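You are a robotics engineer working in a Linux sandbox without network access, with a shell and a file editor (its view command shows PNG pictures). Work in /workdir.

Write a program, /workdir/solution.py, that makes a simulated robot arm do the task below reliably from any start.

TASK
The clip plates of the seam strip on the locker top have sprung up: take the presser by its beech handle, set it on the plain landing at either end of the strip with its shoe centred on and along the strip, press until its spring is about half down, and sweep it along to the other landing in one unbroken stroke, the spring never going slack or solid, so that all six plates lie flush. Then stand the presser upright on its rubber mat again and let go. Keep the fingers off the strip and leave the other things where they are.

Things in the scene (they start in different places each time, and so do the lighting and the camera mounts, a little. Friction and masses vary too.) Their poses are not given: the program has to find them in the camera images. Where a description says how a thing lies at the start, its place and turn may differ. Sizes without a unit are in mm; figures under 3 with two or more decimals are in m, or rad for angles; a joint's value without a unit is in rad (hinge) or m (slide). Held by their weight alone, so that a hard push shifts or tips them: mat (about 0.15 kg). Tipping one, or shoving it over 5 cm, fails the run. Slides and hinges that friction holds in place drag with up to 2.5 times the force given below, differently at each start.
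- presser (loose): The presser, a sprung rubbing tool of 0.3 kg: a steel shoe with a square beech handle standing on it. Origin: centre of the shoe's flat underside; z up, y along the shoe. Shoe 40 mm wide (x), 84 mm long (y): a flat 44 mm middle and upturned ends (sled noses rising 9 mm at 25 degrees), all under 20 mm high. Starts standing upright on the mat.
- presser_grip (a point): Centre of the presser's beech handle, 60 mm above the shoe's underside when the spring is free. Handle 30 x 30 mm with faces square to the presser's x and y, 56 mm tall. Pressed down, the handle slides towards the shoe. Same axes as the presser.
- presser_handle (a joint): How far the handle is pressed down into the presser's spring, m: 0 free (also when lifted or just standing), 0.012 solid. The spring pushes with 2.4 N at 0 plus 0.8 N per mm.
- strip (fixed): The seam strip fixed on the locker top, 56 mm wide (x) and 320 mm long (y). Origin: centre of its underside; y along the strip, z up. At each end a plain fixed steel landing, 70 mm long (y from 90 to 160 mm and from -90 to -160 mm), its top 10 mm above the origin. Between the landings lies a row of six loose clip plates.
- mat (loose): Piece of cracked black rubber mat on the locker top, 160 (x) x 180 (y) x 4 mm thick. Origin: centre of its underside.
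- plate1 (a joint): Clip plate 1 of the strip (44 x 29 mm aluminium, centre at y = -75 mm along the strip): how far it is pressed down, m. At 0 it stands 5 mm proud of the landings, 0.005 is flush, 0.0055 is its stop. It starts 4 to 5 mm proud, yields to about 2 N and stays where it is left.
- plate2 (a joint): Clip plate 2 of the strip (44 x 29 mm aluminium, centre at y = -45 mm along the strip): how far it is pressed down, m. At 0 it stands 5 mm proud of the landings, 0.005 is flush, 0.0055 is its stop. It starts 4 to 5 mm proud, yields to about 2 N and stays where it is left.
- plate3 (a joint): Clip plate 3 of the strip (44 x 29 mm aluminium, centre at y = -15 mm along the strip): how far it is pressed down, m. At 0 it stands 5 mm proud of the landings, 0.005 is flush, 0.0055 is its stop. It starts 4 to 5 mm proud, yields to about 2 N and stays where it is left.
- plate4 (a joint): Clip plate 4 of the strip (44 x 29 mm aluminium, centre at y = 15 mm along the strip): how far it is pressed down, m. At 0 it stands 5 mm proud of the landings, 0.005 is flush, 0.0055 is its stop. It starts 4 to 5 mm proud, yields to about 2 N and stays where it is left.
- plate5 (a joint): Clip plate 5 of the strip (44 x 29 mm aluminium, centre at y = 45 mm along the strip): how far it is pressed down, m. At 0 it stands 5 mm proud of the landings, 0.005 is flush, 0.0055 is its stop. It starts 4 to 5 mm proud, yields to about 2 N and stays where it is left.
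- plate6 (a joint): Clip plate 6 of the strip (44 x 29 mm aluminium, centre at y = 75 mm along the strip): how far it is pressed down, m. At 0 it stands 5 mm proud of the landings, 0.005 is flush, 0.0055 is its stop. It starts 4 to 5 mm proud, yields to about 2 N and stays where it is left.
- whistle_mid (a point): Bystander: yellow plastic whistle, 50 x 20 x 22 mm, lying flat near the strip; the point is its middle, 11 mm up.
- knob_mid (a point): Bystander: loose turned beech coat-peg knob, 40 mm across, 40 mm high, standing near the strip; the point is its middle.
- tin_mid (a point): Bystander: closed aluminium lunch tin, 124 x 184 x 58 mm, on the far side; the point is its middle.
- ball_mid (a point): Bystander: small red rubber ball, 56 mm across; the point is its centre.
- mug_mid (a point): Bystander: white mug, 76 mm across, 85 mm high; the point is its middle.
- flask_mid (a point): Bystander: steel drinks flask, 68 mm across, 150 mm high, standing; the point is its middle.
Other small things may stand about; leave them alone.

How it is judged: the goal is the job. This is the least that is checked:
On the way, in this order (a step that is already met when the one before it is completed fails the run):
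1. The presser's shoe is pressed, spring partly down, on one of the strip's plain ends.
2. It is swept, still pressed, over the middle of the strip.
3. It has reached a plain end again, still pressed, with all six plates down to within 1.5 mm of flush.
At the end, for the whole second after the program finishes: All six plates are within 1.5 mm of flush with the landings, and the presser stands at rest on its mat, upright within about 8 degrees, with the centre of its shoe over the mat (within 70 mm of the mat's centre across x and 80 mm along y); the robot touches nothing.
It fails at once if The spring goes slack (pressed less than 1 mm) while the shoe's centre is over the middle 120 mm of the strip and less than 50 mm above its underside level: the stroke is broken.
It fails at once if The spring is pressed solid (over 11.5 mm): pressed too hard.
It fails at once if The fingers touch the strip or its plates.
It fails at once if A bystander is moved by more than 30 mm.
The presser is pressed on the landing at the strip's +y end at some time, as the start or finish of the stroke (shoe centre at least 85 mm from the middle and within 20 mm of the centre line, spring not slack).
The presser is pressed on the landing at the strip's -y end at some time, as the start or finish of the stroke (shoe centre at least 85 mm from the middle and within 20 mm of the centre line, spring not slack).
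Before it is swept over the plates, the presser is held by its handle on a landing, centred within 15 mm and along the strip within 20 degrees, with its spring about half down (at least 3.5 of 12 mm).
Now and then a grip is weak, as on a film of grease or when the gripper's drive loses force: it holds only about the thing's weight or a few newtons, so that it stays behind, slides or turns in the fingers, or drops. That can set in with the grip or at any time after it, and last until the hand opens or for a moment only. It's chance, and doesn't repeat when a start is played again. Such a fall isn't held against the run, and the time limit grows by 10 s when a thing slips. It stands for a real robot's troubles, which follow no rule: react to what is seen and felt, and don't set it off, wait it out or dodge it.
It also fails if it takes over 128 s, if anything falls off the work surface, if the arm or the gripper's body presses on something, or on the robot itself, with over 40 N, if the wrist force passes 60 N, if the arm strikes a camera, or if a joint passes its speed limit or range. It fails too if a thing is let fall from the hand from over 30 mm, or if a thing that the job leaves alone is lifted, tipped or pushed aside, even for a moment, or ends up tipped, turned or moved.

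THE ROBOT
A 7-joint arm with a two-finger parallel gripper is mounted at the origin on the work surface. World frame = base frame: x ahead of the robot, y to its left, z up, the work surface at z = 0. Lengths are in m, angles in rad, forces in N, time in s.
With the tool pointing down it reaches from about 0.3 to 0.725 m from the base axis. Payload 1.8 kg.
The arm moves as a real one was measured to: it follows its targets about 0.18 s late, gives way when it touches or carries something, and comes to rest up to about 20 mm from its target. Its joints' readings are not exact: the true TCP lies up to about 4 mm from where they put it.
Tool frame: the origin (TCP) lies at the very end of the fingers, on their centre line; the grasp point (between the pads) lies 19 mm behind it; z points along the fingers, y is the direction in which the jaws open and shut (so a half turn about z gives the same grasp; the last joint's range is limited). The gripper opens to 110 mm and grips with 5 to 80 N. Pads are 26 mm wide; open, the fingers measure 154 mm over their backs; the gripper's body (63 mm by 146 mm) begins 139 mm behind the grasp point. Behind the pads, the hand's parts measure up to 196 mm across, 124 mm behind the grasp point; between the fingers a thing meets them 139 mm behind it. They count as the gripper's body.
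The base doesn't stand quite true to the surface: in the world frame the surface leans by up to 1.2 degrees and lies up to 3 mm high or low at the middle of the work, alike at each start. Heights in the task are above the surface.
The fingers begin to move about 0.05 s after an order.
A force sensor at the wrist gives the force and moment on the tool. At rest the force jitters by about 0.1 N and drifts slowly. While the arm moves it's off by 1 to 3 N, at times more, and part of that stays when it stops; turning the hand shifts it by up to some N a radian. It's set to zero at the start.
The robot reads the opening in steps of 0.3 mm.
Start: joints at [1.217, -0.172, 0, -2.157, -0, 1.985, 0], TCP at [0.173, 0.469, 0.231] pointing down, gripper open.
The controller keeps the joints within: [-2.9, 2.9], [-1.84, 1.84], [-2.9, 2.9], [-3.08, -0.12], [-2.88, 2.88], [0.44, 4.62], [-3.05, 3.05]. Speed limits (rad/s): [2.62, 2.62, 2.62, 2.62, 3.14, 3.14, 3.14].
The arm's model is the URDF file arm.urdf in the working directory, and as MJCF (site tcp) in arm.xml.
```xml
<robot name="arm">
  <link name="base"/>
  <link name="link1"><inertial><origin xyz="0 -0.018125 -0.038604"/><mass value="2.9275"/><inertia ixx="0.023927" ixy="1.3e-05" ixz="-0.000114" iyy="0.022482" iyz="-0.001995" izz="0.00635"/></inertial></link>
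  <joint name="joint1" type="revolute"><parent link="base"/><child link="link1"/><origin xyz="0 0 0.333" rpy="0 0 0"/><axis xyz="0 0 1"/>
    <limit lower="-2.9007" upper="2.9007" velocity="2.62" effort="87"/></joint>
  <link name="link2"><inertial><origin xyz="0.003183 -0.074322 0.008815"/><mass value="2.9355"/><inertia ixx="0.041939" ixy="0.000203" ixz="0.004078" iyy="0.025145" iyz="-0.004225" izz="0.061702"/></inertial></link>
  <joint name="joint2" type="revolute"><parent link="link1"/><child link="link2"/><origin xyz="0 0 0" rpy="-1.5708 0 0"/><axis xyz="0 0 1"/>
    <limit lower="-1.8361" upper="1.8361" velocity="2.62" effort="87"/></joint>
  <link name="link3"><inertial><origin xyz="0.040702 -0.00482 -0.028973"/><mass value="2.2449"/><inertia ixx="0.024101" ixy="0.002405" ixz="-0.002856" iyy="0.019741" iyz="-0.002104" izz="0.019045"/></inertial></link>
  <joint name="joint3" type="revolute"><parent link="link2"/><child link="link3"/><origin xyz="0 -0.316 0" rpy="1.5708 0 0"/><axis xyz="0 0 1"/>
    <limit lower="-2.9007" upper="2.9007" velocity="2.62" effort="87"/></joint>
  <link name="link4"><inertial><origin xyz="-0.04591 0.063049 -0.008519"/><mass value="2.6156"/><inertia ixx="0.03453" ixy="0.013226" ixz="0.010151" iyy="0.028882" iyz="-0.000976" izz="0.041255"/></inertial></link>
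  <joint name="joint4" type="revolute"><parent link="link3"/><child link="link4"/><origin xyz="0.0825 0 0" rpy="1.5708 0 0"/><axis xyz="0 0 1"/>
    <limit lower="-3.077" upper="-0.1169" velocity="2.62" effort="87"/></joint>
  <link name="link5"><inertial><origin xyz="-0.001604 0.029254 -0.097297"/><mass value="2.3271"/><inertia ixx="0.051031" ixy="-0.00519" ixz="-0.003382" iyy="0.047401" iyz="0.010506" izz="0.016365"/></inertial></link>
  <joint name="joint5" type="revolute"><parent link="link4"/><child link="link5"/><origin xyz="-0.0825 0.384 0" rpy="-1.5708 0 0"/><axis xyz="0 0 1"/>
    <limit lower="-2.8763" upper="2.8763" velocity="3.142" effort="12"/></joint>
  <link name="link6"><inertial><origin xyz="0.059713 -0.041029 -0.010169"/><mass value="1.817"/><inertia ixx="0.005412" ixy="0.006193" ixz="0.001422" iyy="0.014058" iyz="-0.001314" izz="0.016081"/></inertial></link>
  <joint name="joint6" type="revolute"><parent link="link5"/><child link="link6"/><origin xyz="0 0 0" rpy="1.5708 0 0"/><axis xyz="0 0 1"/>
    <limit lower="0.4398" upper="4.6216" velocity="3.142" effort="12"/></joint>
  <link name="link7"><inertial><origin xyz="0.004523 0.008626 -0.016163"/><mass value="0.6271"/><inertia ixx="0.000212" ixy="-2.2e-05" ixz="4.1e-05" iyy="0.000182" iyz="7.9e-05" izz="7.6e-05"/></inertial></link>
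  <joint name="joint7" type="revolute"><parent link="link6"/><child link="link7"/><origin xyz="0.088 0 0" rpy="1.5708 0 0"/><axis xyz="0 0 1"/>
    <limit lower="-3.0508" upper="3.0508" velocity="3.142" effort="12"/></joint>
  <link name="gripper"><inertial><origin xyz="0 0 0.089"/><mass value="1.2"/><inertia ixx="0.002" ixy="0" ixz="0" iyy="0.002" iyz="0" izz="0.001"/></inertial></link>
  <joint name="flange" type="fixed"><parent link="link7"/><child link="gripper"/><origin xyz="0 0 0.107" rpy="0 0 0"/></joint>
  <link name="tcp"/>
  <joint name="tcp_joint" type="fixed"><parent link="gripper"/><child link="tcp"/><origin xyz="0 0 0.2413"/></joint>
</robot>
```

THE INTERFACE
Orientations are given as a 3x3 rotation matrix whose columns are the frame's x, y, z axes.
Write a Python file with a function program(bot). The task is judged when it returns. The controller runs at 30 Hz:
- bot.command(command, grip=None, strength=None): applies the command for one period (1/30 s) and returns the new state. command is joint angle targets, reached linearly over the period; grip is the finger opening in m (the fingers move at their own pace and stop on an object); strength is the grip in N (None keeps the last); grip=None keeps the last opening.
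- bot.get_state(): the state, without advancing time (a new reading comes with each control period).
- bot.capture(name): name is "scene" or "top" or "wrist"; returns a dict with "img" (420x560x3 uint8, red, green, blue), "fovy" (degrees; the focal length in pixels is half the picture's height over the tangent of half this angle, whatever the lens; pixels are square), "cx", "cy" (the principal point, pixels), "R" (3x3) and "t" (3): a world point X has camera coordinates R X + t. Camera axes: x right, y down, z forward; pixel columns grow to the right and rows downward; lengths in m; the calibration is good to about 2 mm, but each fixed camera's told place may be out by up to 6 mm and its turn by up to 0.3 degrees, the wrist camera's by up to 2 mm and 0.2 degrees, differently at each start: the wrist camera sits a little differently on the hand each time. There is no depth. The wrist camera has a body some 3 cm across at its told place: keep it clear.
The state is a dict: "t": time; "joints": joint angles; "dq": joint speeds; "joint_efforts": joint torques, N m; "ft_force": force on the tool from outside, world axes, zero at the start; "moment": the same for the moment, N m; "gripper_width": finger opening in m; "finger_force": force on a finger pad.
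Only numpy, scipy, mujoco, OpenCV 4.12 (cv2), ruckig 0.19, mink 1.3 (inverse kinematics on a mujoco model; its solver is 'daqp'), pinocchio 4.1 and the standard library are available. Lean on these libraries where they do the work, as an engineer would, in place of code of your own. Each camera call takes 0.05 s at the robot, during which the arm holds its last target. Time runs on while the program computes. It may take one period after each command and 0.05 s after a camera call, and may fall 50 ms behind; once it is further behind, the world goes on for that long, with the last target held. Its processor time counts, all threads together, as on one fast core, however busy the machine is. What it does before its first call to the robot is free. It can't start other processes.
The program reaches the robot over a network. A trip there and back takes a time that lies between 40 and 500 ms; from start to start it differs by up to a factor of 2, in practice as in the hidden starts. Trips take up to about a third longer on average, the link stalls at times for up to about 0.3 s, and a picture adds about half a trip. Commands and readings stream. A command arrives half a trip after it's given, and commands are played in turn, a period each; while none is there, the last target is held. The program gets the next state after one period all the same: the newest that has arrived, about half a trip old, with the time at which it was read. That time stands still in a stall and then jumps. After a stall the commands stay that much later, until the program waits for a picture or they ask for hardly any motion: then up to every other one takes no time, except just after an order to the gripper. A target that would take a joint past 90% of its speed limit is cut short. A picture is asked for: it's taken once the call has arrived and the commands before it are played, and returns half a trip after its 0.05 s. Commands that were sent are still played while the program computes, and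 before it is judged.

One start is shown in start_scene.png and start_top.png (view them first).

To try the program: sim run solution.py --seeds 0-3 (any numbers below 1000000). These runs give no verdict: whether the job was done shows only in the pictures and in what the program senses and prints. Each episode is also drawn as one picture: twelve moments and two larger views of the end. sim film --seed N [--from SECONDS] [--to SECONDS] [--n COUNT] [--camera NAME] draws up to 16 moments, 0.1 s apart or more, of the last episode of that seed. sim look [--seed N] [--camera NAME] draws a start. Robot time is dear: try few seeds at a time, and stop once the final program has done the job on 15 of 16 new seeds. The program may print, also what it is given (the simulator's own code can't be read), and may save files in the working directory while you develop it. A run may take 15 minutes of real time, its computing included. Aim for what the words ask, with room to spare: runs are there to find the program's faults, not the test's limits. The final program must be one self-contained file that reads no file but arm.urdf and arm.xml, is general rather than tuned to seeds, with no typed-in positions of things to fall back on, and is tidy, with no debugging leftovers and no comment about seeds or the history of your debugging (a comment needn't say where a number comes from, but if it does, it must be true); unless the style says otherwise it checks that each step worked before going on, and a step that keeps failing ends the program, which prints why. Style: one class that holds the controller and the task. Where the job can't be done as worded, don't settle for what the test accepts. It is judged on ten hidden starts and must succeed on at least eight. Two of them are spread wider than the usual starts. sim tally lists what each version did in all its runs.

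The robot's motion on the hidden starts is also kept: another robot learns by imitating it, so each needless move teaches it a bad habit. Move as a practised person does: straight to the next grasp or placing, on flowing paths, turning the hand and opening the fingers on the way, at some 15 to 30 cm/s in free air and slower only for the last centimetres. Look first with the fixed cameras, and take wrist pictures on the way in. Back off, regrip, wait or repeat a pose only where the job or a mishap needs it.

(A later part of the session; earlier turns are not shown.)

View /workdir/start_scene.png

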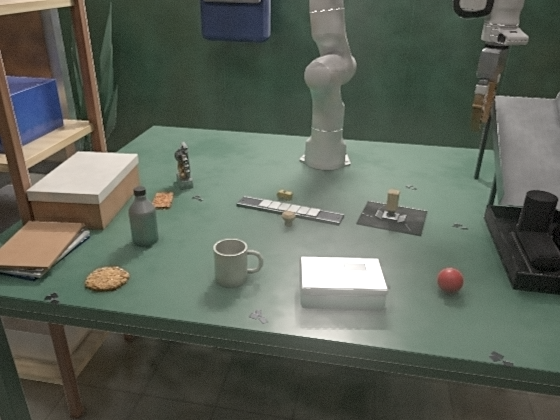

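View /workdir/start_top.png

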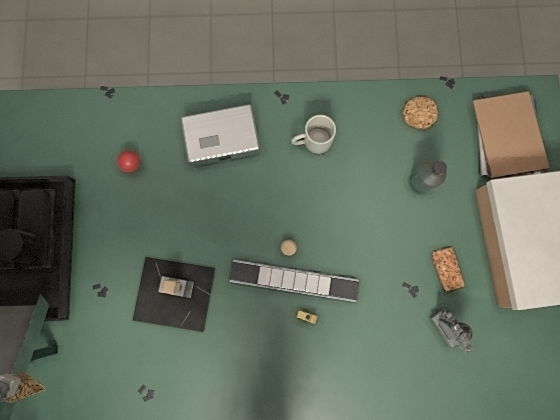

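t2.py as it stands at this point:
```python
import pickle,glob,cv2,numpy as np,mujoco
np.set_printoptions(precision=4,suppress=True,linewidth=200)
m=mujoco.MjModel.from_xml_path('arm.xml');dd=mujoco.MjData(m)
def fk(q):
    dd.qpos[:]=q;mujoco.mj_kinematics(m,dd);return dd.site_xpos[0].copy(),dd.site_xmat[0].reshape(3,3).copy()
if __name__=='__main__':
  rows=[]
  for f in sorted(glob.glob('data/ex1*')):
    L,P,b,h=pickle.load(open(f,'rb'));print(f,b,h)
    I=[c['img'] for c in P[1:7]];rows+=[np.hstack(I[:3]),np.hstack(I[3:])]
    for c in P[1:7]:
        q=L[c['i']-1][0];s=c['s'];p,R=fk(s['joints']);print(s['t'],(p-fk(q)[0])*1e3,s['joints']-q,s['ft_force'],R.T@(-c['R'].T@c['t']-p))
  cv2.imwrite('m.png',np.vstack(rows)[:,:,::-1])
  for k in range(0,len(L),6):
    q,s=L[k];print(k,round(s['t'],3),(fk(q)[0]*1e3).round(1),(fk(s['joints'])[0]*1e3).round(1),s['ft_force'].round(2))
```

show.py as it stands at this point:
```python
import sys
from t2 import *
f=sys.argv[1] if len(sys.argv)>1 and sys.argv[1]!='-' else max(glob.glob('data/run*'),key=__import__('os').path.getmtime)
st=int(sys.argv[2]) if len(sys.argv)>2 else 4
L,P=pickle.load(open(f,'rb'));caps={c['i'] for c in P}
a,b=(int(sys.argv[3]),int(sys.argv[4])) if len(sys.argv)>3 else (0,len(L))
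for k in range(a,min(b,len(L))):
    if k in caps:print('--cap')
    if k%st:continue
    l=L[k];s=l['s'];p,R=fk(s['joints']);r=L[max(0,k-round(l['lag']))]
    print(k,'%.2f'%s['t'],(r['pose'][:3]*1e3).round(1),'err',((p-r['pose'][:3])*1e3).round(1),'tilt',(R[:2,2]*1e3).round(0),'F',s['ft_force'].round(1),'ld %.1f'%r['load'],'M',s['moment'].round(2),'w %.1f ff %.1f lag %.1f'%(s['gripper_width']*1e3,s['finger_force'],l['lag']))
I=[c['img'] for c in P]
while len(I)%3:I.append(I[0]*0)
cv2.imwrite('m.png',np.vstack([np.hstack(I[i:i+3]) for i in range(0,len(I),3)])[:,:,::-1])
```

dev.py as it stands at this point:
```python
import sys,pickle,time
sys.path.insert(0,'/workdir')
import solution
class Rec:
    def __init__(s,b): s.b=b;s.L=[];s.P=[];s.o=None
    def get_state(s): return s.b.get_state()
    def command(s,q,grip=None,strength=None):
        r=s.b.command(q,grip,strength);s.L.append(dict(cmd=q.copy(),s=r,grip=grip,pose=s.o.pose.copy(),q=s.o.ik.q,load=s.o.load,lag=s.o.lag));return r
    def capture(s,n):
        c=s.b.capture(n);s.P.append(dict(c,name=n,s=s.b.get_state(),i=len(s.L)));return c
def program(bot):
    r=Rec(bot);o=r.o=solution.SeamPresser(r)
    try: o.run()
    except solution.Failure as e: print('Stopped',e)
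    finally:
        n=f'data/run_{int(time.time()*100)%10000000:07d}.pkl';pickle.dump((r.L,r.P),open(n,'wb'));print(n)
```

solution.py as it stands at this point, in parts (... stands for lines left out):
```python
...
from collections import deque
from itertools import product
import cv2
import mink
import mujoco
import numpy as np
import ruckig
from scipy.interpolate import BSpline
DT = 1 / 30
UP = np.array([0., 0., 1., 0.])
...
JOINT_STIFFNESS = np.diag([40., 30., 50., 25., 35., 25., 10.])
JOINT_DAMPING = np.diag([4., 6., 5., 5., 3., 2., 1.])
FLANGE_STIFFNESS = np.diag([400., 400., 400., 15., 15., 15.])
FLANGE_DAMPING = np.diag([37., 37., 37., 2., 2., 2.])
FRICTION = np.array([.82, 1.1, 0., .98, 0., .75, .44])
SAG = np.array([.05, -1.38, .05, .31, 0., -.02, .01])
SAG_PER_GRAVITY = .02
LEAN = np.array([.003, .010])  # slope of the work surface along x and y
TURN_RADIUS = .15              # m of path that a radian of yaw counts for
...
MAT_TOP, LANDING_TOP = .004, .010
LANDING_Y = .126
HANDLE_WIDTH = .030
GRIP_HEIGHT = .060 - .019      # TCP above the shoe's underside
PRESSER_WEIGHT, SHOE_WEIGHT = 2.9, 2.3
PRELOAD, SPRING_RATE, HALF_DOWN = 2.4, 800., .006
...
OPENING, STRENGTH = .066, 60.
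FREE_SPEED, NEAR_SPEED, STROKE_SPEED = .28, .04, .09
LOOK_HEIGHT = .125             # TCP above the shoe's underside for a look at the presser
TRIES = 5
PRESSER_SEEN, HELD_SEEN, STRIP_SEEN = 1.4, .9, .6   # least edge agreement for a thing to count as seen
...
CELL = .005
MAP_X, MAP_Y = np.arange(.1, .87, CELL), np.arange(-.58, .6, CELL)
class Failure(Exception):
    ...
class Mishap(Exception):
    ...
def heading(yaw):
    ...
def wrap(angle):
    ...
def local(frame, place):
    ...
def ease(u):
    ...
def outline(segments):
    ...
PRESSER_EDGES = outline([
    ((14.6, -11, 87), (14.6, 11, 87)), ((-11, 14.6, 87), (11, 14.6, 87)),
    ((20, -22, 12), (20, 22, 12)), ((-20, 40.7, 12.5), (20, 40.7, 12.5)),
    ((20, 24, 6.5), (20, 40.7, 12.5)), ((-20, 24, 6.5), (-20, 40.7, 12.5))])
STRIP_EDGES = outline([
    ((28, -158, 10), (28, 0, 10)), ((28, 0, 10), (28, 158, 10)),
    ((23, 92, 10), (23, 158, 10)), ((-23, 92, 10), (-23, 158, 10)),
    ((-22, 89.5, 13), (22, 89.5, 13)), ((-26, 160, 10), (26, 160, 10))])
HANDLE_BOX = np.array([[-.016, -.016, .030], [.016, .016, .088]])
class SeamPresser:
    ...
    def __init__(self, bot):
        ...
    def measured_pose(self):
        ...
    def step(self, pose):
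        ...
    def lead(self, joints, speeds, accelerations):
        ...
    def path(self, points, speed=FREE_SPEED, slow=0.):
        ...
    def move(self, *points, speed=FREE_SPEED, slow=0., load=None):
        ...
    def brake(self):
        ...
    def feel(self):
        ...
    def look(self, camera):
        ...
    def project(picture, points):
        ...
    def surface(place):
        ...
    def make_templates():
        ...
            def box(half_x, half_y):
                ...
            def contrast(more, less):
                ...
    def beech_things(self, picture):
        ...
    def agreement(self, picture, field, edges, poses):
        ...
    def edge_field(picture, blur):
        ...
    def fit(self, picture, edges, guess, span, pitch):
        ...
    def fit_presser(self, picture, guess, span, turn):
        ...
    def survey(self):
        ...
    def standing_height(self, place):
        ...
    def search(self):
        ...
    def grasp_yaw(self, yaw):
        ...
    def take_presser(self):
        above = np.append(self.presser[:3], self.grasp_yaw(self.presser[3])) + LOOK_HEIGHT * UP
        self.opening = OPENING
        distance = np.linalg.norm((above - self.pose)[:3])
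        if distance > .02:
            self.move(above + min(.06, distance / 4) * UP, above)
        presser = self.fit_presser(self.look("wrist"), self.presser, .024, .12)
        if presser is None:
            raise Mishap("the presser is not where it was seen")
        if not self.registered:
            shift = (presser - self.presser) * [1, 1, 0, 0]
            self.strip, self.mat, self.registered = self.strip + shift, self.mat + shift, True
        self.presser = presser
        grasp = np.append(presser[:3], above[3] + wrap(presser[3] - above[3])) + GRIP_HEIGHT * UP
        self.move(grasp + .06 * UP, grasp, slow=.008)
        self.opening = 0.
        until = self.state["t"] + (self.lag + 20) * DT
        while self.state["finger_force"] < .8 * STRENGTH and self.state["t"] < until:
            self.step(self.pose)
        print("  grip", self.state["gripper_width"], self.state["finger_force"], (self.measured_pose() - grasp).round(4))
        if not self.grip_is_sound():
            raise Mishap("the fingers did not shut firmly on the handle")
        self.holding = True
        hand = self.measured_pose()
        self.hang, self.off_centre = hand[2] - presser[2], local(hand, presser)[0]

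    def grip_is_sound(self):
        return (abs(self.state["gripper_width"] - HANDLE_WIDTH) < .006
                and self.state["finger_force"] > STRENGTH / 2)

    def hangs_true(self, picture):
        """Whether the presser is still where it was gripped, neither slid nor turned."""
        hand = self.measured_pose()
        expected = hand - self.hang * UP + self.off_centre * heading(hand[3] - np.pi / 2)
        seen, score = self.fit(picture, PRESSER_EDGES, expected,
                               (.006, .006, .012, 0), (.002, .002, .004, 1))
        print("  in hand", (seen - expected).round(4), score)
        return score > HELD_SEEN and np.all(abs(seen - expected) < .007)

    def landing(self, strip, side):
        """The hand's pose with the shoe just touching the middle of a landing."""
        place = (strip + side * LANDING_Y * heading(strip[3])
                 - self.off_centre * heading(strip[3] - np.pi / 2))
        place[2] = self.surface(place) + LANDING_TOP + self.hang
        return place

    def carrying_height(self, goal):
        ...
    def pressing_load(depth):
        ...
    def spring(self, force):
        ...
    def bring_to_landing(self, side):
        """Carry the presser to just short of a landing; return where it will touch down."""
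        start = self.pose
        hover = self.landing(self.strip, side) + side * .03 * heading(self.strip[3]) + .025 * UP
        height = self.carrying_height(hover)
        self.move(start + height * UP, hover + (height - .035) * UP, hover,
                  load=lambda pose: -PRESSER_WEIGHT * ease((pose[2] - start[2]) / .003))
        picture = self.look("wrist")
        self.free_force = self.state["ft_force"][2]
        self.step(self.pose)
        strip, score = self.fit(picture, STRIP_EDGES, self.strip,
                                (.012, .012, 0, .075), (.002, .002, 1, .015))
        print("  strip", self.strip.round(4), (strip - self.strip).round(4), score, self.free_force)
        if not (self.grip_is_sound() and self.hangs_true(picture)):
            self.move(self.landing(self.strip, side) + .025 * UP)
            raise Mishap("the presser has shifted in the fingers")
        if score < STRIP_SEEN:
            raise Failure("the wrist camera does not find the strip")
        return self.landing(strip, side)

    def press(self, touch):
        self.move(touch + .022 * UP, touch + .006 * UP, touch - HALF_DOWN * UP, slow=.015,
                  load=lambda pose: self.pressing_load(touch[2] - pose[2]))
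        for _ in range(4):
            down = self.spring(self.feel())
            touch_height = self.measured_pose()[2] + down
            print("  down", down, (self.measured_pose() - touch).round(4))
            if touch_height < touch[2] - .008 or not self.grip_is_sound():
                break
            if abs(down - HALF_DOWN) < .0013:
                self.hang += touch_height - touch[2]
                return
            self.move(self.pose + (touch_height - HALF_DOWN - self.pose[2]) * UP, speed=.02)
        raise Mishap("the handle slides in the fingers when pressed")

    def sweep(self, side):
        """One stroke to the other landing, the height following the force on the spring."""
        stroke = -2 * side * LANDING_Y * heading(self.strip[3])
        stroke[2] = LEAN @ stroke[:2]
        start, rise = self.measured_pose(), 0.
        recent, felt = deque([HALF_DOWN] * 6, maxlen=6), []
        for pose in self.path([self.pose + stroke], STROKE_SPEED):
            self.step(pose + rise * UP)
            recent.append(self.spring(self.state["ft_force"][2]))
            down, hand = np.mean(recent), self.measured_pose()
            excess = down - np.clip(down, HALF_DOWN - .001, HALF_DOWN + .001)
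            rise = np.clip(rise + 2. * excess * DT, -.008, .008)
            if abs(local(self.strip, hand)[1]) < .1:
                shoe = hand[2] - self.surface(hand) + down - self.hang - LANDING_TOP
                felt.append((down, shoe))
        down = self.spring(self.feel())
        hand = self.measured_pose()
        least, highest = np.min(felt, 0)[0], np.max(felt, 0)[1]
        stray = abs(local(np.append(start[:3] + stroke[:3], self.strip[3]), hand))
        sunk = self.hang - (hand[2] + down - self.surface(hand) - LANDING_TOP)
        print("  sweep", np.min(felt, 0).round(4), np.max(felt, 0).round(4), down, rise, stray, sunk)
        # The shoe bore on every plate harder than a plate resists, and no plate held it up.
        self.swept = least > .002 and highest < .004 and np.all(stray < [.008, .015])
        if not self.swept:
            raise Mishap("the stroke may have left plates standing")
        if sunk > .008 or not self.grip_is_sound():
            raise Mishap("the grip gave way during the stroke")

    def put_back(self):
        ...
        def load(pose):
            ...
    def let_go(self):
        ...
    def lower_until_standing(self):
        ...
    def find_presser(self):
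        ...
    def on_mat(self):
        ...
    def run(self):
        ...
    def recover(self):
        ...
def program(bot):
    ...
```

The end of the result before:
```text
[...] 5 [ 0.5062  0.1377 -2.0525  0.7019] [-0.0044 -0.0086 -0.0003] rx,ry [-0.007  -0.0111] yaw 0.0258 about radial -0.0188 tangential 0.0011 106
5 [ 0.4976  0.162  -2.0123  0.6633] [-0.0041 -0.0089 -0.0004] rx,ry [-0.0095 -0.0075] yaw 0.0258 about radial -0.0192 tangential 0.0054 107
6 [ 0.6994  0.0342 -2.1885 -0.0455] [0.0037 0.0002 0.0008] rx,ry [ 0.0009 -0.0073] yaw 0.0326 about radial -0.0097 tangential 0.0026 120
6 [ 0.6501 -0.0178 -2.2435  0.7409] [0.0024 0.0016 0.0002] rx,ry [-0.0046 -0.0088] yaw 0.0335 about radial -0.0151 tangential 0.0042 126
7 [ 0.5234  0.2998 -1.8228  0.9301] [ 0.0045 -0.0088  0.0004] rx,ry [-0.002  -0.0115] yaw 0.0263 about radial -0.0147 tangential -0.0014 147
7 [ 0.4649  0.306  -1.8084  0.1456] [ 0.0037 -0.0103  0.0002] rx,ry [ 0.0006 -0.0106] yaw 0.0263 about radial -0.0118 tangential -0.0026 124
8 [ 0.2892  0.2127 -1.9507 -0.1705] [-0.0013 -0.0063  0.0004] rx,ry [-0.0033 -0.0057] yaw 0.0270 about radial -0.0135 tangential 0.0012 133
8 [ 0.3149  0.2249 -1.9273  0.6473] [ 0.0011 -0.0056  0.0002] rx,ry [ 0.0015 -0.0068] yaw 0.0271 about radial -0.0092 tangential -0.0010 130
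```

```bash
cd /workdir; cat > t12.py <<'E'
from t2 import *
for f in sorted(glob.glob('data/run*')):
    L,P=pickle.load(open(f,'rb'))
    for c in P[1:3]:
        s=c['s'];p,R=fk(s['joints']);p2,_=fk(L[c['i']+5]['s']['joints']);print((R.T@(-c['R'].T@c['t']-p)*1e3).round(1),(R.T@(p2-p)*1e3).round(1),(R[2,:2]).round(4),abs(s['dq']).max().round(3),end=' | ')
    k=[i for i,l in enumerate(L) if l['s']['finger_force']>40][0]+6;s=L[k]['s'];p,R=fk(s['joints']);print((R.T@s['ft_force']).round(1),(R.T@s['moment']).round(2))
E
python t12.py
```

```text
[  78.4   15.3 -219.7] [ 0.  0. -0.] [-0.0012 -0.0006] 0.003 | [  78.3   15.3 -219.6] [ 0. -0. -0.] [-0.001  -0.0005] 0.004 | [-1.3 -1.6 -1.5] [ 0.46 -0.46  0.01]
[  78.4   15.3 -219.7] [ 0. -0. -0.] [-0.0011  0.0007] 0.003 | [  78.4   15.3 -219.8] [ 0.  -0.1 -0. ] [-0.0002 -0.    ] 0.004 | [-1.   0.5 -1.5] [-0.08 -0.29  0.02]
[  78.4   15.3 -219.6] [0. 0. 0.] [-0.0012 -0.0013] 0.002 | [  78.4   15.3 -219.7] [-0. -0. -0.] [-0.0003 -0.    ] 0.002 | [-0.4 -1.2 -1.8] [ 0.24 -0.33  0.  ]
[  78.4   15.3 -219.7] [0. 0. 0.] [-0.0009  0.0014] 0.004 | [  78.4   15.3 -219.8] [ 0.  0. -0.] [0.0003 0.    ] 0.003 | [ 0.8 -0.7  0.8] [0.24 0.19 0.01]
[  78.4   15.3 -219.7] [ 0.  0. -0.] [-0.0008 -0.0029] 0.002 | [  78.4   15.4 -219.7] [-0.  0.  0.] [0.0002 0.0006] 0.003 | [-0.2 -0.  -0.2] [ 0.1  -0.01  0.01]
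[  78.4   15.3 -219.7] [ 0.  0. -0.] [-0.0006  0.0005] 0.003 | [  78.4   15.3 -219.8] [ 0. -0. -0.] [ 0.0001 -0.0007] 0.004 | [-0.5 -0.4 -1.8] [-0.16 -0.25  0.02]
[  78.4   15.3 -219.7] [-0. -0.  0.] [-0.001  -0.0001] 0.005 | [  78.4   15.3 -219.7] [-0. -0.  0.] [-0.0007 -0.0002] 0.002 | [-0.7 -0.5 -1.8] [ 0.09 -0.16  0.02]
[  78.4   15.3 -219.7] [ 0.  -0.  -0.1] [-0.0003  0.0005] 0.003 | [  78.3   15.4 -219.7] [ 0.   0.1 -0. ] [-0.0009 -0.0006] 0.003 | [-0.1 -0.5 -0.7] [ 0.07 -0.05  0.  ]
[  78.4   15.3 -219.7] [ 0. -0.  0.] [-0.0005  0.0001] 0.003 | [  78.4   15.4 -219.6] [ 0. -0. -0.] [ 0.0004 -0.0003] 0.004 | [-1.1 -0.7 -1.7] [ 0.38 -0.28 -0.01]
```

```bash
cd /workdir; python - <<'E'
s=open('solution.py').read()
a=s.index("    def hangs_true(");b=s.index("    def landing(")
s=s[:a]+'''    def check_hang(self, picture):
        """Whether the presser has neither slid nor turned; notes its place across the pads."""
        hand = self.measured_pose()
        expected = hand - self.hang * UP
        seen, score = self.fit(picture, PRESSER_EDGES, expected,
                               (.008, .004, 0, 0), (.002, .002, 1, 1))
        _, slid_score = self.fit(picture, PRESSER_EDGES, seen - .01 * UP,
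                                 (.012, .002, .024, 0), (.002, .002, .004, 1))
        print("  in hand", local(hand, seen).round(4), score, slid_score, (_ - seen)[2])
        self.off_centre = local(hand, seen)[0]
        return score > max(HELD_SEEN, .85 * slid_score) and abs(self.off_centre) < .008

'''+s[b:]
s=s.replace("self.hangs_true(","self.check_hang(")
s=s.replace('''        hand = self.measured_pose()
        self.hang, self.off_centre = hand[2] - presser[2], local(hand, presser)[0]
''','''        self.hang, self.off_centre = self.measured_pose()[2] - presser[2], 0.
''')
s=s.replace("heading(self.strip[3]) + .025 * UP","heading(self.strip[3]) + HOVER * UP").replace("hover + (height - .035) * UP","hover + (height - .02) * UP")
s=s.replace("self.landing(self.strip, side) + .025 * UP","self.landing(self.strip, side) + HOVER * UP")
s=s.replace("touch + .022 * UP, touch + .006 * UP, touch - HALF_DOWN * UP, slow=.015","touch + HOVER * UP, touch + .004 * UP, touch - HALF_DOWN * UP, slow=.015")
s=s.replace("TRIES = 5","HOVER = .013                   # shoe above the landing for a look at the strip\nTRIES = 5")
s=s.replace("highest < .004","highest < .003")
open('solution.py','w').write(s)
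d=open('dev.py').read()
open('inj.tmpl','w').write(d.replace("        r=s.b.command(","        grip,strength=s.inject(grip,strength)\n        r=s.b.command(").replace("    def capture(",'''    n=0
    def inject(s,grip,strength):
        o=s.o
        if not o.holding and not s.n: return grip,strength
        y=solution.local(o.strip,o.pose)[1];dm=np.linalg.norm((o.pose-o.mat)[:2]);up=o.pose[2]-o.presser[2]-o.hang
        if s.n or (COND):
            s.n+=1
            if s.n==1: print('  INJECT at',len(s.L),o.pose.round(3))
            if s.n<=TICKS: return GRIP,FORCE
        return grip,strength
    def capture(''').replace("import sys,","import numpy as np,sys,"))
E
mk(){ sed "s/COND/$2/;s/TICKS/$3/;s/GRIP,FORCE/$4/" inj.tmpl > $1.py; }
mk i_out 'not o.swept and y<.25' 8 '.04,60'
mk i_back 'o.swept and y>.2' 8 '.04,60'
mk i_stay 'True' 17 '.034,60'
mk i_weak 'not o.swept and y<.09' 75 '0,5'
(sim run i_out.py --seeds 0; sim run i_back.py --seeds 3;  sim run i_stay.py --seeds 6; sim run i_weak.py --seeds 7) 2>&1
```

```text
seed 0: ran (28.33 s, 0.59 s of it while the program computed)
  peaks (forces smoothed over 0.04 s; joint_speed as a share of its limit): {'wrist_N': 8.34, 'joint_speed': 0.4}
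  printed:
      fit_presser [0.4439 0.392  0.0074 0.    ] [0.4414 0.3887 0.0074 1.548 ] 3.1523464
      fit_presser [0.4414 0.3887 0.0074 1.548 ] [0.4382 0.3805 0.0074 1.5684] 3.1693988
      grip 0.027767999999999998 60.05836144064233 [ 0.     -0.0009  0.0005  0.0003]
      INJECT at 140 [0.502 0.228 0.107 0.477]
    Mishap: the presser slipped out of the fingers
      fit_presser [0.5056 0.2128 0.0021 0.    ] [0.5059 0.2126 0.0021 0.1956] 2.6236727
      fit_presser [0.5059 0.2126 0.0021 0.1956] [0.5059 0.2126 0.0021 0.1956] 2.7807698
      grip 0.028034999999999997 62.91842335199634 [ 0.0007 -0.0009  0.0007  0.01  ]
      strip [ 4.926e-01 -3.790e-02 -3.000e-04 -3.895e-01] [0.0006 0.0026 0.     0.0322] 1.4320358 -2.712399903697754
      in hand [-0.0004 -0.0008] 1.7005475 1.7782083 -0.002919999999999999
      down 0.005289846156526958 [ 0.0004 -0.0017 -0.0064  0.0033]
      sweep [ 0.0045 -0.0006] [0.0054 0.0008] 0.0056620888409148985 -0.0004438650422405072 [0.00187252 0.00310007] -0.0006278858795364592
      let go 4.66134172713517
      fit_presser [ 0.4428  0.3466  0.0073 -0.3589] [ 0.4434  0.3455  0.0073 -0.3685] 3.3961792
    Done: the plates are swept and the presser stands on its mat.
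    data/run_2030126.pkl
seed 0 drawn, picture: /workdir/pics/film_16_0.png
1 run
seed 3: ran (27.22 s, 0.57 s of it while the program computed)
  peaks (forces smoothed over 0.04 s; joint_speed as a share of its limit): {'wrist_N': 9.75, 'joint_speed': 0.45}
  printed:
      fit_presser [0.3714 0.3036 0.0067 0.    ] [0.3724 0.3031 0.0067 1.08  ] 2.6913345
      fit_presser [0.3724 0.3031 0.0067 1.08  ] [0.3719 0.302  0.0067 1.098 ] 3.128243
      grip 0.028301999999999997 62.66226444655331 [ 0.0008 -0.0007  0.0005 -0.0006]
      strip [ 0.4947 -0.2152 -0.0022  0.0639] [0.0015 0.0033 0.     0.0288] 1.4331558 -3.5608886913440037
      in hand [0.002 0.   ] 1.5780612 1.619 -0.0022799999999999973
      down 0.006291152883667275 [-0.0002 -0.0016 -0.0059  0.0037]
      sweep [ 0.0059 -0.0009] [0.0073 0.0011] 0.006675893708202385 4.39008972800519e-05 [0.00151835 0.00551669] -0.00026003880580539873
      INJECT at 372 [ 0.428 -0.019  0.13   0.093]
    Mishap: the presser slipped out of the fingers
      fit_presser [0.4313 0.0703 0.0005 0.    ] [4.321e-01 7.030e-02 5.000e-04 7.500e-01] 2.2899237
      fit_presser [4.321e-01 7.030e-02 5.000e-04 7.500e-01] [4.309e-01 7.050e-02 5.000e-04 7.596e-01] 2.3298438
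      grip 0.027767999999999998 59.996786216634064 [ 0.0005 -0.0004  0.0001 -0.0023]
      let go 5.438900952443767
      fit_presser [0.3549 0.3135 0.0067 0.7572] [0.3566 0.3131 0.0067 0.7572] 3.1261234
    Done: the plates are swept and the presser stands on its mat.
    data/run_2034167.pkl
seed 3 drawn, picture: /workdir/pics/film_17_3.png
1 run
seed 6: ran (28.05 s, 0.66 s of it while the program computed)
  peaks (forces smoothed over 0.04 s; joint_speed as a share of its limit): {'wrist_N': 9.78, 'joint_speed': 0.49}
  printed:
      fit_presser [0.4767 0.2977 0.0071 0.    ] [0.4767 0.2966 0.0071 1.44  ] 2.8109443
      fit_presser [0.4767 0.2966 0.0071 1.44  ] [0.4807 0.2946 0.0071 1.4856] 3.3989642
      grip 0.027767999999999998 59.99903581691569 [-0.0001 -0.0008  0.0004  0.0008]
      INJECT at 111 [0.481 0.295 0.048 1.486]
    Mishap: the presser slipped out of the fingers
      fit_presser [0.4779 0.2972 0.0069 0.    ] [0.479  0.2942 0.0069 1.4856] 3.1554554
      fit_presser [0.479  0.2942 0.0069 1.4856] [0.4809 0.2945 0.0069 1.4856] 3.4590828
      grip 0.027767999999999998 59.996893184616056 [-0.0001 -0.0006  0.0006  0.012 ]
      strip [ 0.4267 -0.0743 -0.0009 -0.0972] [0.0012 0.0009 0.     0.0288] 1.5388602 -3.023218116629982
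      in hand [ 0.0021 -0.0005] 1.4883416 1.4966573 0.0011199999999999995
      down 0.006203986218100599 [-0.0002 -0.0019 -0.0067  0.0034]
      sweep [ 0.0049 -0.0009] [0.0073 0.0012] 0.006096192041662294 8.033940854411215e-06 [0.00134015 0.00601867] -7.103749647927038e-05
      let go 5.23255174226005
      fit_presser [ 0.4998  0.3129  0.0071 -0.0704] [ 0.5028  0.3105  0.0071 -0.08  ] 3.3383121
    Done: the plates are swept and the presser stands on its mat.
    data/run_2038243.pkl
seed 6 drawn, picture: /workdir/pics/film_18_6.png
1 run
seed 7: ran (20.11 s, 0.49 s of it while the program computed)
  peaks (forces smoothed over 0.04 s; joint_speed as a share of its limit): {'wrist_N': 8.57, 'joint_speed': 0.48}
  printed:
      fit_presser [0.4948 0.2833 0.0067 0.    ] [ 0.495   0.282   0.0067 -1.0716] 2.7097554
      fit_presser [ 0.495   0.282   0.0067 -1.0716] [ 0.4977  0.2818  0.0067 -1.0416] 3.1019068
      grip 0.027767999999999998 59.99805240149726 [-0.0004 -0.0002  0.0004  0.0008]
      strip [ 5.212e-01 -4.740e-02 -4.000e-04 -2.196e-01] [ 0.0011 -0.0007  0.      0.0267] 1.4246174 -2.99376905445878
      in hand [-0.0016  0.0007] 1.5950565 1.601465 0.0007199999999999984
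      down 0.005423699628907599 [-0.     -0.0017 -0.0064  0.0036]
      INJECT at 239 [ 0.54   0.039  0.046 -0.193]
      sweep [ 0.0043 -0.0015] [0.0061 0.0006] 0.005752549406851093 -0.0005387063896642476 [7.33515992e-05 4.39062610e-03] 0.0003132385404902502
      let go 4.603047608934576
      fit_presser [ 0.4883  0.2694  0.0067 -0.1943] [ 0.4871  0.2683  0.0067 -0.1943] 3.1153226
    Done: the plates are swept and the presser stands on its mat.
    data/run_2041332.pkl
seed 7 drawn, picture: /workdir/pics/film_19_7.png
1 run
```

View /workdir/pics/film_17_3.png

```bash
cd /workdir; sim tally; python show.py data/run_2038243.pkl 4 104 330 | cut -c1-130
```

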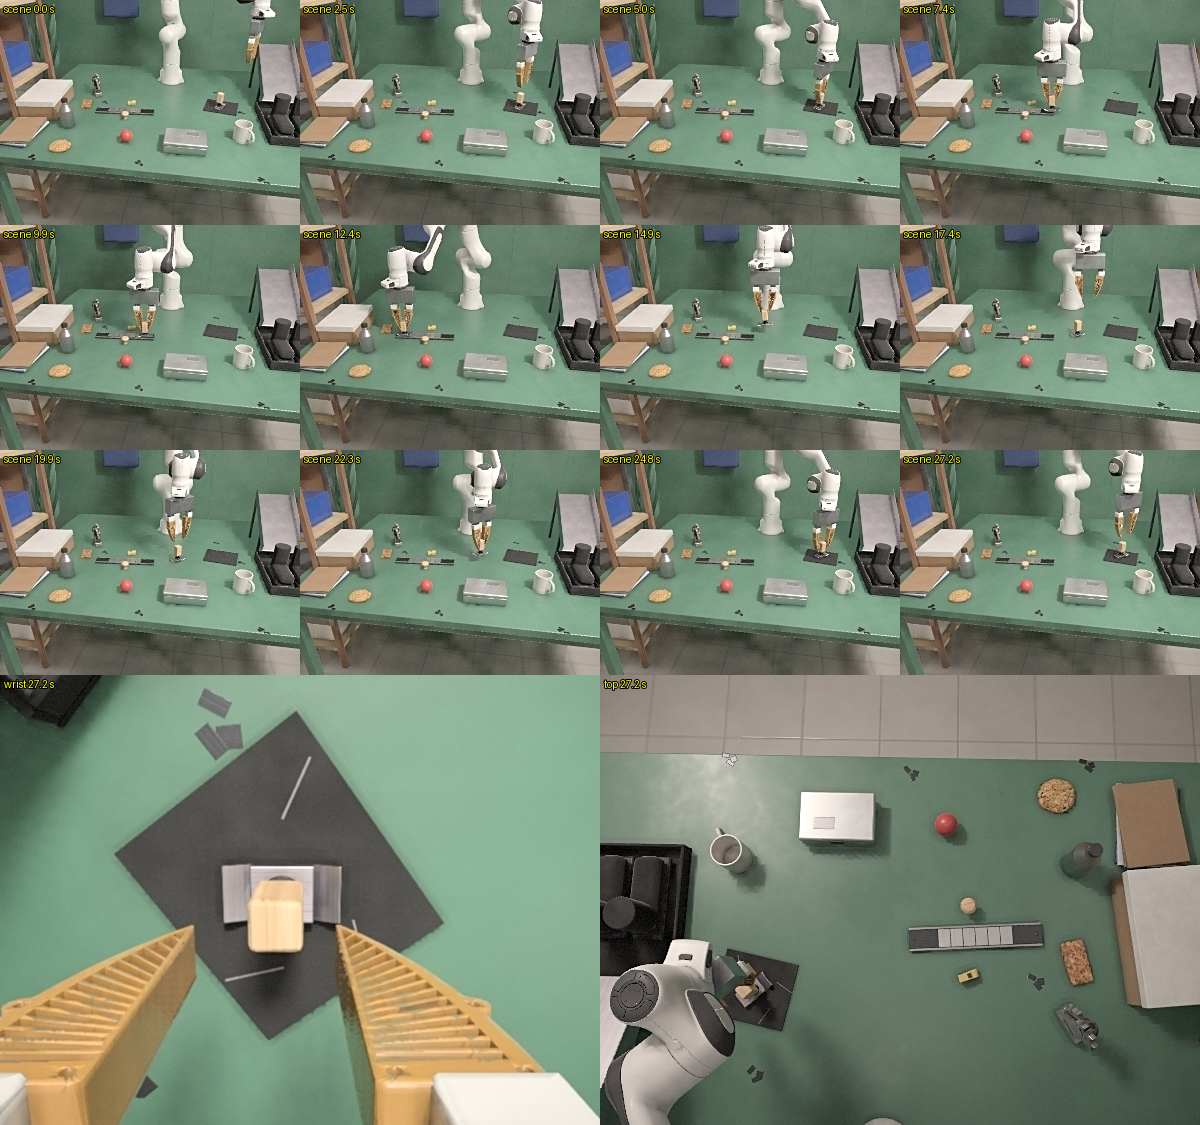

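```text
version 1, cap.py: 4 runs, on seeds 0-3; peak wrist force 0 N, highest fall 0 mm, largest shift of a thing to be left alone 0 mm
version 2, ex1.py: 2 runs, on seeds 0-1; peak wrist force 2 N, highest fall 0 mm, largest shift of a thing to be left alone 0 mm
version 3, dev.py: 9 runs, on seeds 0-2,4-5,13-16; peak wrist force 9 N, highest fall 0 mm, largest shift of a thing to be left alone 0 mm
version 4, i_out.py: 1 runs, on seeds 0; peak wrist force 8 N, highest fall 41 mm, largest shift of a thing to be left alone 0 mm
version 5, i_back.py: 1 runs, on seeds 3; peak wrist force 10 N, highest fall 57 mm, largest shift of a thing to be left alone 0 mm
version 6, i_stay.py: 1 runs, on seeds 6; peak wrist force 10 N, highest fall 0 mm, largest shift of a thing to be left alone 0 mm
version 7, i_weak.py: 1 runs, on seeds 7; peak wrist force 9 N, highest fall 0 mm, largest shift of a thing to be left alone 0 mm
The program as it stands hasn't run.
104 4.94 [480.7 294.6  48.1] err [ 0.  -0.8  0.5] tilt [-1. -1.] F [-0.3 -0.  -0.4] ld 0.0 M [-0.06  0.04 -0.  ] w 65.9 ff 0.0 lag
108 5.09 [480.7 294.6  48.1] err [ 0.1 -0.8  0.5] tilt [-1. -1.] F [-0.4  0.   0.5] ld 0.0 M [-0.03  0.01 -0.01] w 40.0 ff 0.0 lag
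112 5.22 [480.7 294.6  48.1] err [-0.1 -0.8  0.4] tilt [-1. -1.] F [-2.5 -0.6  1.7] ld 0.0 M [-0.26  0.66 -0.01] w 27.8 ff 60.0 la
116 5.35 [480.7 294.6  48.1] err [-0.1 -0.8  0.5] tilt [-1. -1.] F [-2.4 -0.5  1.8] ld 0.0 M [-0.25  0.66 -0.01] w 27.8 ff 60.0 la
120 5.49 [480.7 294.6  48.1] err [-0.1 -0.8  0.5] tilt [-1. -1.] F [-2.5 -0.5  1.9] ld 0.0 M [-0.22  0.71 -0.01] w 27.8 ff 60.0 la
124 5.62 [480.7 294.6  48.2] err [-0.1 -0.8  0.4] tilt [-1. -1.] F [-1.7  0.1  1.2] ld -0.0 M [-0.08  0.47 -0.  ] w 30.2 ff 0.9 la
128 5.75 [480.7 294.5  51.2] err [ 0.1 -0.6 -1.7] tilt [-0. -0.] F [-0.8  0.1 -1. ] ld -2.9 M [-0.06  0.05 -0.01] w 33.6 ff 0.0 la
132 5.88 [480.3 292.3  64.3] err [ 1.9  1.8 -2.9] tilt [2. 1.] F [ 0.3  1.2 -1.7] ld -2.9 M [0.09 0.09 0.02] w 33.9 ff 0.2 lag 13.
136 6.03 [479.  284.9  78.7] err [1.9 0.5 6. ] tilt [3. 2.] F [-0.8  1.  -0.2] ld -2.9 M [0.27 0.17 0.03] w 33.9 ff 0.3 lag 13.7
140 6.15 [475.3 265.1  94.2] err [2.8 0.8 7.4] tilt [6. 3.] F [-0.4  0.9  0.8] ld -2.9 M [0.07 0.04 0.01] w 33.9 ff 0.0 lag 13.9
144 6.28 [471.  240.9 102.2] err [ 3.7 -1.3  7.6] tilt [8. 4.] F [ 0.  -0.1  2.3] ld -2.9 M [-0.04  0.04 -0.  ] w 5.9 ff 0.0 lag 1
148 6.41 [466.5 216.2 105.7] err [ 3.5 -0.6  6.3] tilt [6. 3.] F [0.3 1.1 0.2] ld -2.9 M [-0.04  0.05  0.  ] w 0.5 ff 0.0 lag 14.0
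152 6.56 [462.  191.5 106.5] err [ 3.  -3.1  5.3] tilt [7. 3.] F [-0.4 -0.7 -0. ] ld -2.9 M [-0.    0.03  0.  ] w 0.5 ff 0.0 lag 1
156 6.68 [457.5 166.7 105.7] err [ 3.4 -1.3  5. ] tilt [7. 3.] F [ 0.6  0.1 -0.1] ld -2.9 M [ 0.01  0.04 -0.  ] w 0.5 ff 0.0 lag 1
160 6.83 [453.4 144.7 104.7] err [ 3.  -3.2  4.8] tilt [8. 2.] F [ 0.4 -2.4  0.8] ld -2.9 M [-0.22  0.06 -0.01] w 0.5 ff 0.0 lag 1
164 6.94 [451.9 135.9 104.7] err [ 2.9 -1.9  5.5] tilt [8. 2.] F [ 0.  -1.4  0.4] ld -2.9 M [-0.19  0.06 -0.01] w 0.5 ff 0.0 lag 1
168 7.08 [451.9 135.9 104.7] err [ 2.3 -0.7  5.2] tilt [7. 2.] F [-0.3  0.1  0.2] ld 0.0 M [0.06 0.04 0.  ] w 36.0 ff 0.0 lag 13.4
172 7.22 [451.9 135.9 104.7] err [ 1.8 -0.8  4.2] tilt [5. 2.] F [ 0.1 -0.6  0.1] ld 0.0 M [-0.03  0.03  0.  ] w 64.1 ff 0.0 lag 1
176 7.36 [451.9 135.9 106.3] err [ 1.6 -0.8  2.4] tilt [5. 1.] F [ 0.2 -0.3  0.2] ld 0.0 M [-0.02  0.01  0.  ] w 65.9 ff 0.0 lag 1
180 7.49 [451.9 135.9 114.6] err [ 0.7 -1.1 -1.1] tilt [2. 1.] F [ 0.4 -0.7 -0.8] ld 0.0 M [0.01 0.04 0.02] w 65.9 ff 0.0 lag 13.4
184 7.62 [451.9 135.9 123.7] err [ 0.8 -1.1 -0.9] tilt [1. 0.] F [ 0.1 -0.5  0.1] ld 0.0 M [0.02 0.02 0.02] w 65.9 ff 0.0 lag 13.4
188 7.76 [451.9 135.9 126.2] err [ 1.1 -1.   1.6] tilt [2. 1.] F [ 0.2 -0.3  0.5] ld 0.0 M [ 0.01 -0.01  0.01] w 65.9 ff 0.0 lag 1
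192 7.88 [451.9 135.9 126.4] err [ 1.1 -1.   1.4] tilt [2. 1.] F [ 0.1 -0.1 -0. ] ld 0.0 M [ 0.01  0.02 -0.  ] w 65.9 ff 0.0 lag 1
196 8.02 [451.8 136.  131.5] err [ 1.  -1.2 -2.1] tilt [1. 0.] F [ 0.3 -0.3 -1.5] ld 0.0 M [0.01 0.02 0.02] w 65.9 ff 0.0 lag 13.4
200 8.15 [451.5 137.2 142.8] err [ 0.6 -1.1 -0.7] tilt [-0. -0.] F [-0.1 -0.8 -1. ] ld 0.0 M [-0.07  0.01 -0.01] w 65.9 ff 0.0 lag
204 8.27 [449.1 145.6 166.9] err [ 1.3 -2.8 -3. ] tilt [-1. -0.] F [ 0.9 -1.8 -1.1] ld 0.0 M [-0.21 -0.04 -0.  ] w 65.9 ff 0.0 lag
208 8.41 [442.6 168.7 188.7] err [ 1.5 -1.7  2.4] tilt [2. 1.] F [ 0.3 -0.8  1.7] ld 0.0 M [-0.12 -0.04  0.01] w 65.9 ff 0.0 lag 1
--cap
212 9.27 [434.8 196.7 197.9] err [-6.9 27.6  0.6] tilt [-2. -1.] F [ 0.3 -0.5  0. ] ld 0.0 M [ 0.02 -0.01  0.02] w 65.9 ff 0.0 lag
216 9.41 [429.4 216.  199.8] err [-1.5  8.3 -1.4] tilt [-2. -1.] F [ 0.4 -0.5  0. ] ld 0.0 M [ 0.02 -0.    0.01] w 65.9 ff 0.0 lag
220 9.54 [427.2 223.7 200. ] err [ 0.6  0.6 -1.6] tilt [-2. -1.] F [ 0.2 -0.6 -0.1] ld 0.0 M [0.01 0.   0.02] w 65.9 ff 0.0 lag 13
224 9.68 [427.  224.4 200. ] err [ 0.8 -0.1 -1.6] tilt [-2. -1.] F [ 0.3 -0.6  0.1] ld 0.0 M [-0.01 -0.01  0.01] w 65.9 ff 0.0 lag
228 9.81 [427.2 224.6 199.9] err [ 0.7 -0.3 -1.4] tilt [-2. -1.] F [-0.  -0.7  0.4] ld 0.0 M [-0.02  0.03  0.01] w 65.9 ff 0.0 lag
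232 9.94 [429.2 227.3 198.3] err [ 1.1 -0.2 -0.9] tilt [-1. -0.] F [-0.6 -0.7  0.3] ld 0.0 M [-0.06  0.04 -0.01] w 65.9 ff 0.0 lag
236 10.07 [434.3 234.2 194.2] err [ 1.1 -0.1 -0.3] tilt [0. 0.] F [-0.8 -0.6  1.3] ld 0.0 M [-0.07  0.07 -0.01] w 65.9 ff 0.0 lag 
240 10.21 [442.5 245.1 187.3] err [ 1.9  1.1 -0.9] tilt [1. 1.] F [-0.4 -1.   0.6] ld 0.0 M [-0.03  0.03 -0.02] w 65.9 ff 0.0 lag 
244 10.32 [452.  257.9 178.4] err [ 0.2 -1.5  0.7] tilt [0. 0.] F [-0.5 -0.6  0.1] ld 0.0 M [-0.02  0.03  0.  ] w 65.9 ff 0.0 lag 
248 10.46 [463.8 273.8 165.5] err [-1.6 -4.3  3.3] tilt [0. 0.] F [0.  0.3 0.4] ld 0.0 M [-0.03  0.01 -0.  ] w 65.9 ff 0.0 lag 13.
252 10.59 [472.2 285.  153.6] err [-1.  -3.7  3.8] tilt [0. 0.] F [ 0.  -0.8  0.4] ld 0.0 M [ 0.   -0.01 -0.01] w 65.9 ff 0.0 lag 
--cap
256 11.38 [477.4 292.1 142. ] err [  2.3   1.1 -11.2] tilt [-2. -1.] F [-0.3  0.   0.4] ld 0.0 M [-0.04  0.01 -0.  ] w 65.9 ff 0.0
260 11.50 [479.  294.2 133.5] err [ 0.7 -1.  -2.6] tilt [-2. -1.] F [-0.4 -0.1  0. ] ld 0.0 M [-0.05  0.03 -0.02] w 65.9 ff 0.0 la
264 11.64 [479.  294.2 131.9] err [ 0.6 -1.  -1. ] tilt [-2. -1.] F [-0.2 -0.1  0.2] ld 0.0 M [-0.05  0.02 -0.01] w 65.9 ff 0.0 la
268 11.78 [479.  294.2 131.7] err [ 0.6 -1.  -0.9] tilt [-2. -1.] F [-0.2 -0.1  0.3] ld 0.0 M [-0.04  0.02 -0.01] w 65.9 ff 0.0 la
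272 11.91 [479.4 294.3 126.6] err [ 0.5 -1.   1.9] tilt [-1. -1.] F [-0.3 -0.1  1.7] ld 0.0 M [-0.04  0.03 -0.01] w 65.9 ff 0.0 la
276 12.04 [479.9 294.3 115.3] err [ 0.4 -0.7 -0.6] tilt [ 0. -0.] F [-0.8  0.1  1.4] ld 0.0 M [-0.04  0.01 -0.01] w 65.9 ff 0.0 la
280 12.18 [480.5 294.4  93.4] err [ 0.  -0.7 -4. ] tilt [-0. -0.] F [-0.   0.4 -0. ] ld 0.0 M [-0.03  0.03 -0.  ] w 65.9 ff 0.0 la
284 12.32 [480.8 294.4  72.2] err [-0.3 -0.8 -4.9] tilt [-1. -1.] F [ 0.3 -0.1 -0.8] ld 0.0 M [-0.06  0.01 -0.01] w 65.9 ff 0.0 la
288 12.44 [480.9 294.5  58.3] err [-0.3 -0.8 -1.4] tilt [-2. -1.] F [ 0.   0.  -0.5] ld 0.0 M [-0.04  0.02  0.  ] w 65.9 ff 0.0 la
292 12.58 [480.9 294.5  52.8] err [ 0.  -0.6  0.8] tilt [-1. -1.] F [-0.  -0.2  0.4] ld 0.0 M [-0.04  0.01 -0.01] w 65.9 ff 0.0 la
296 12.71 [480.9 294.5  48.4] err [ 0.1 -0.5  1.7] tilt [ 0. -0.] F [-0.7  0.1 -0.1] ld 0.0 M [-0.03  0.02  0.01] w 65.9 ff 0.0 la
300 12.84 [480.9 294.5  47.9] err [-0.1 -0.6  0.6] tilt [-1. -1.] F [-0.3  0.2  0.3] ld 0.0 M [-0.02 -0.   -0.  ] w 65.9 ff 0.0 la
304 12.97 [480.9 294.5  47.9] err [-0.  -0.6  0.6] tilt [-1. -1.] F [-2.7  0.8  3.7] ld 0.0 M [0.2  1.33 0.03] w 30.4 ff 4.0 lag 1
308 13.11 [480.9 294.5  47.9] err [-0.1 -0.6  0.6] tilt [-1. -1.] F [-2.5 -0.2  1.5] ld 0.0 M [-0.    0.81  0.01] w 27.8 ff 60.0 l
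312 13.24 [480.9 294.5  47.9] err [-0.1 -0.6  0.6] tilt [-1. -1.] F [-2.3 -0.1  1.5] ld 0.0 M [-0.05  0.8  -0.01] w 27.8 ff 60.0 l
316 13.38 [480.9 294.5  47.9] err [-0.1 -0.6  0.6] tilt [-1. -1.] F [-2.4 -0.2  1.4] ld 0.0 M [-0.08  0.79  0.  ] w 27.8 ff 60.0 l
320 13.51 [480.9 294.5  48.1] err [-0.1 -0.6  0.4] tilt [-1. -1.] F [-2.3 -0.2  1.5] ld -0.0 M [-0.08  0.79 -0.  ] w 27.8 ff 60.0 
324 13.65 [480.9 294.2  53.2] err [-0.4 -0.7 -2.6] tilt [-1. -1.] F [-0.2 -0.1 -5. ] ld -2.9 M [-0.08  0.03 -0.  ] w 27.8 ff 60.0 
328 13.78 [480.5 292.2  64.1] err [-0.3 -0.6 -1.3] tilt [-2. -2.] F [-0.2  1.1 -4.2] ld -2.9 M [0.09 0.03 0.01] w 27.8 ff 60.0 lag
```

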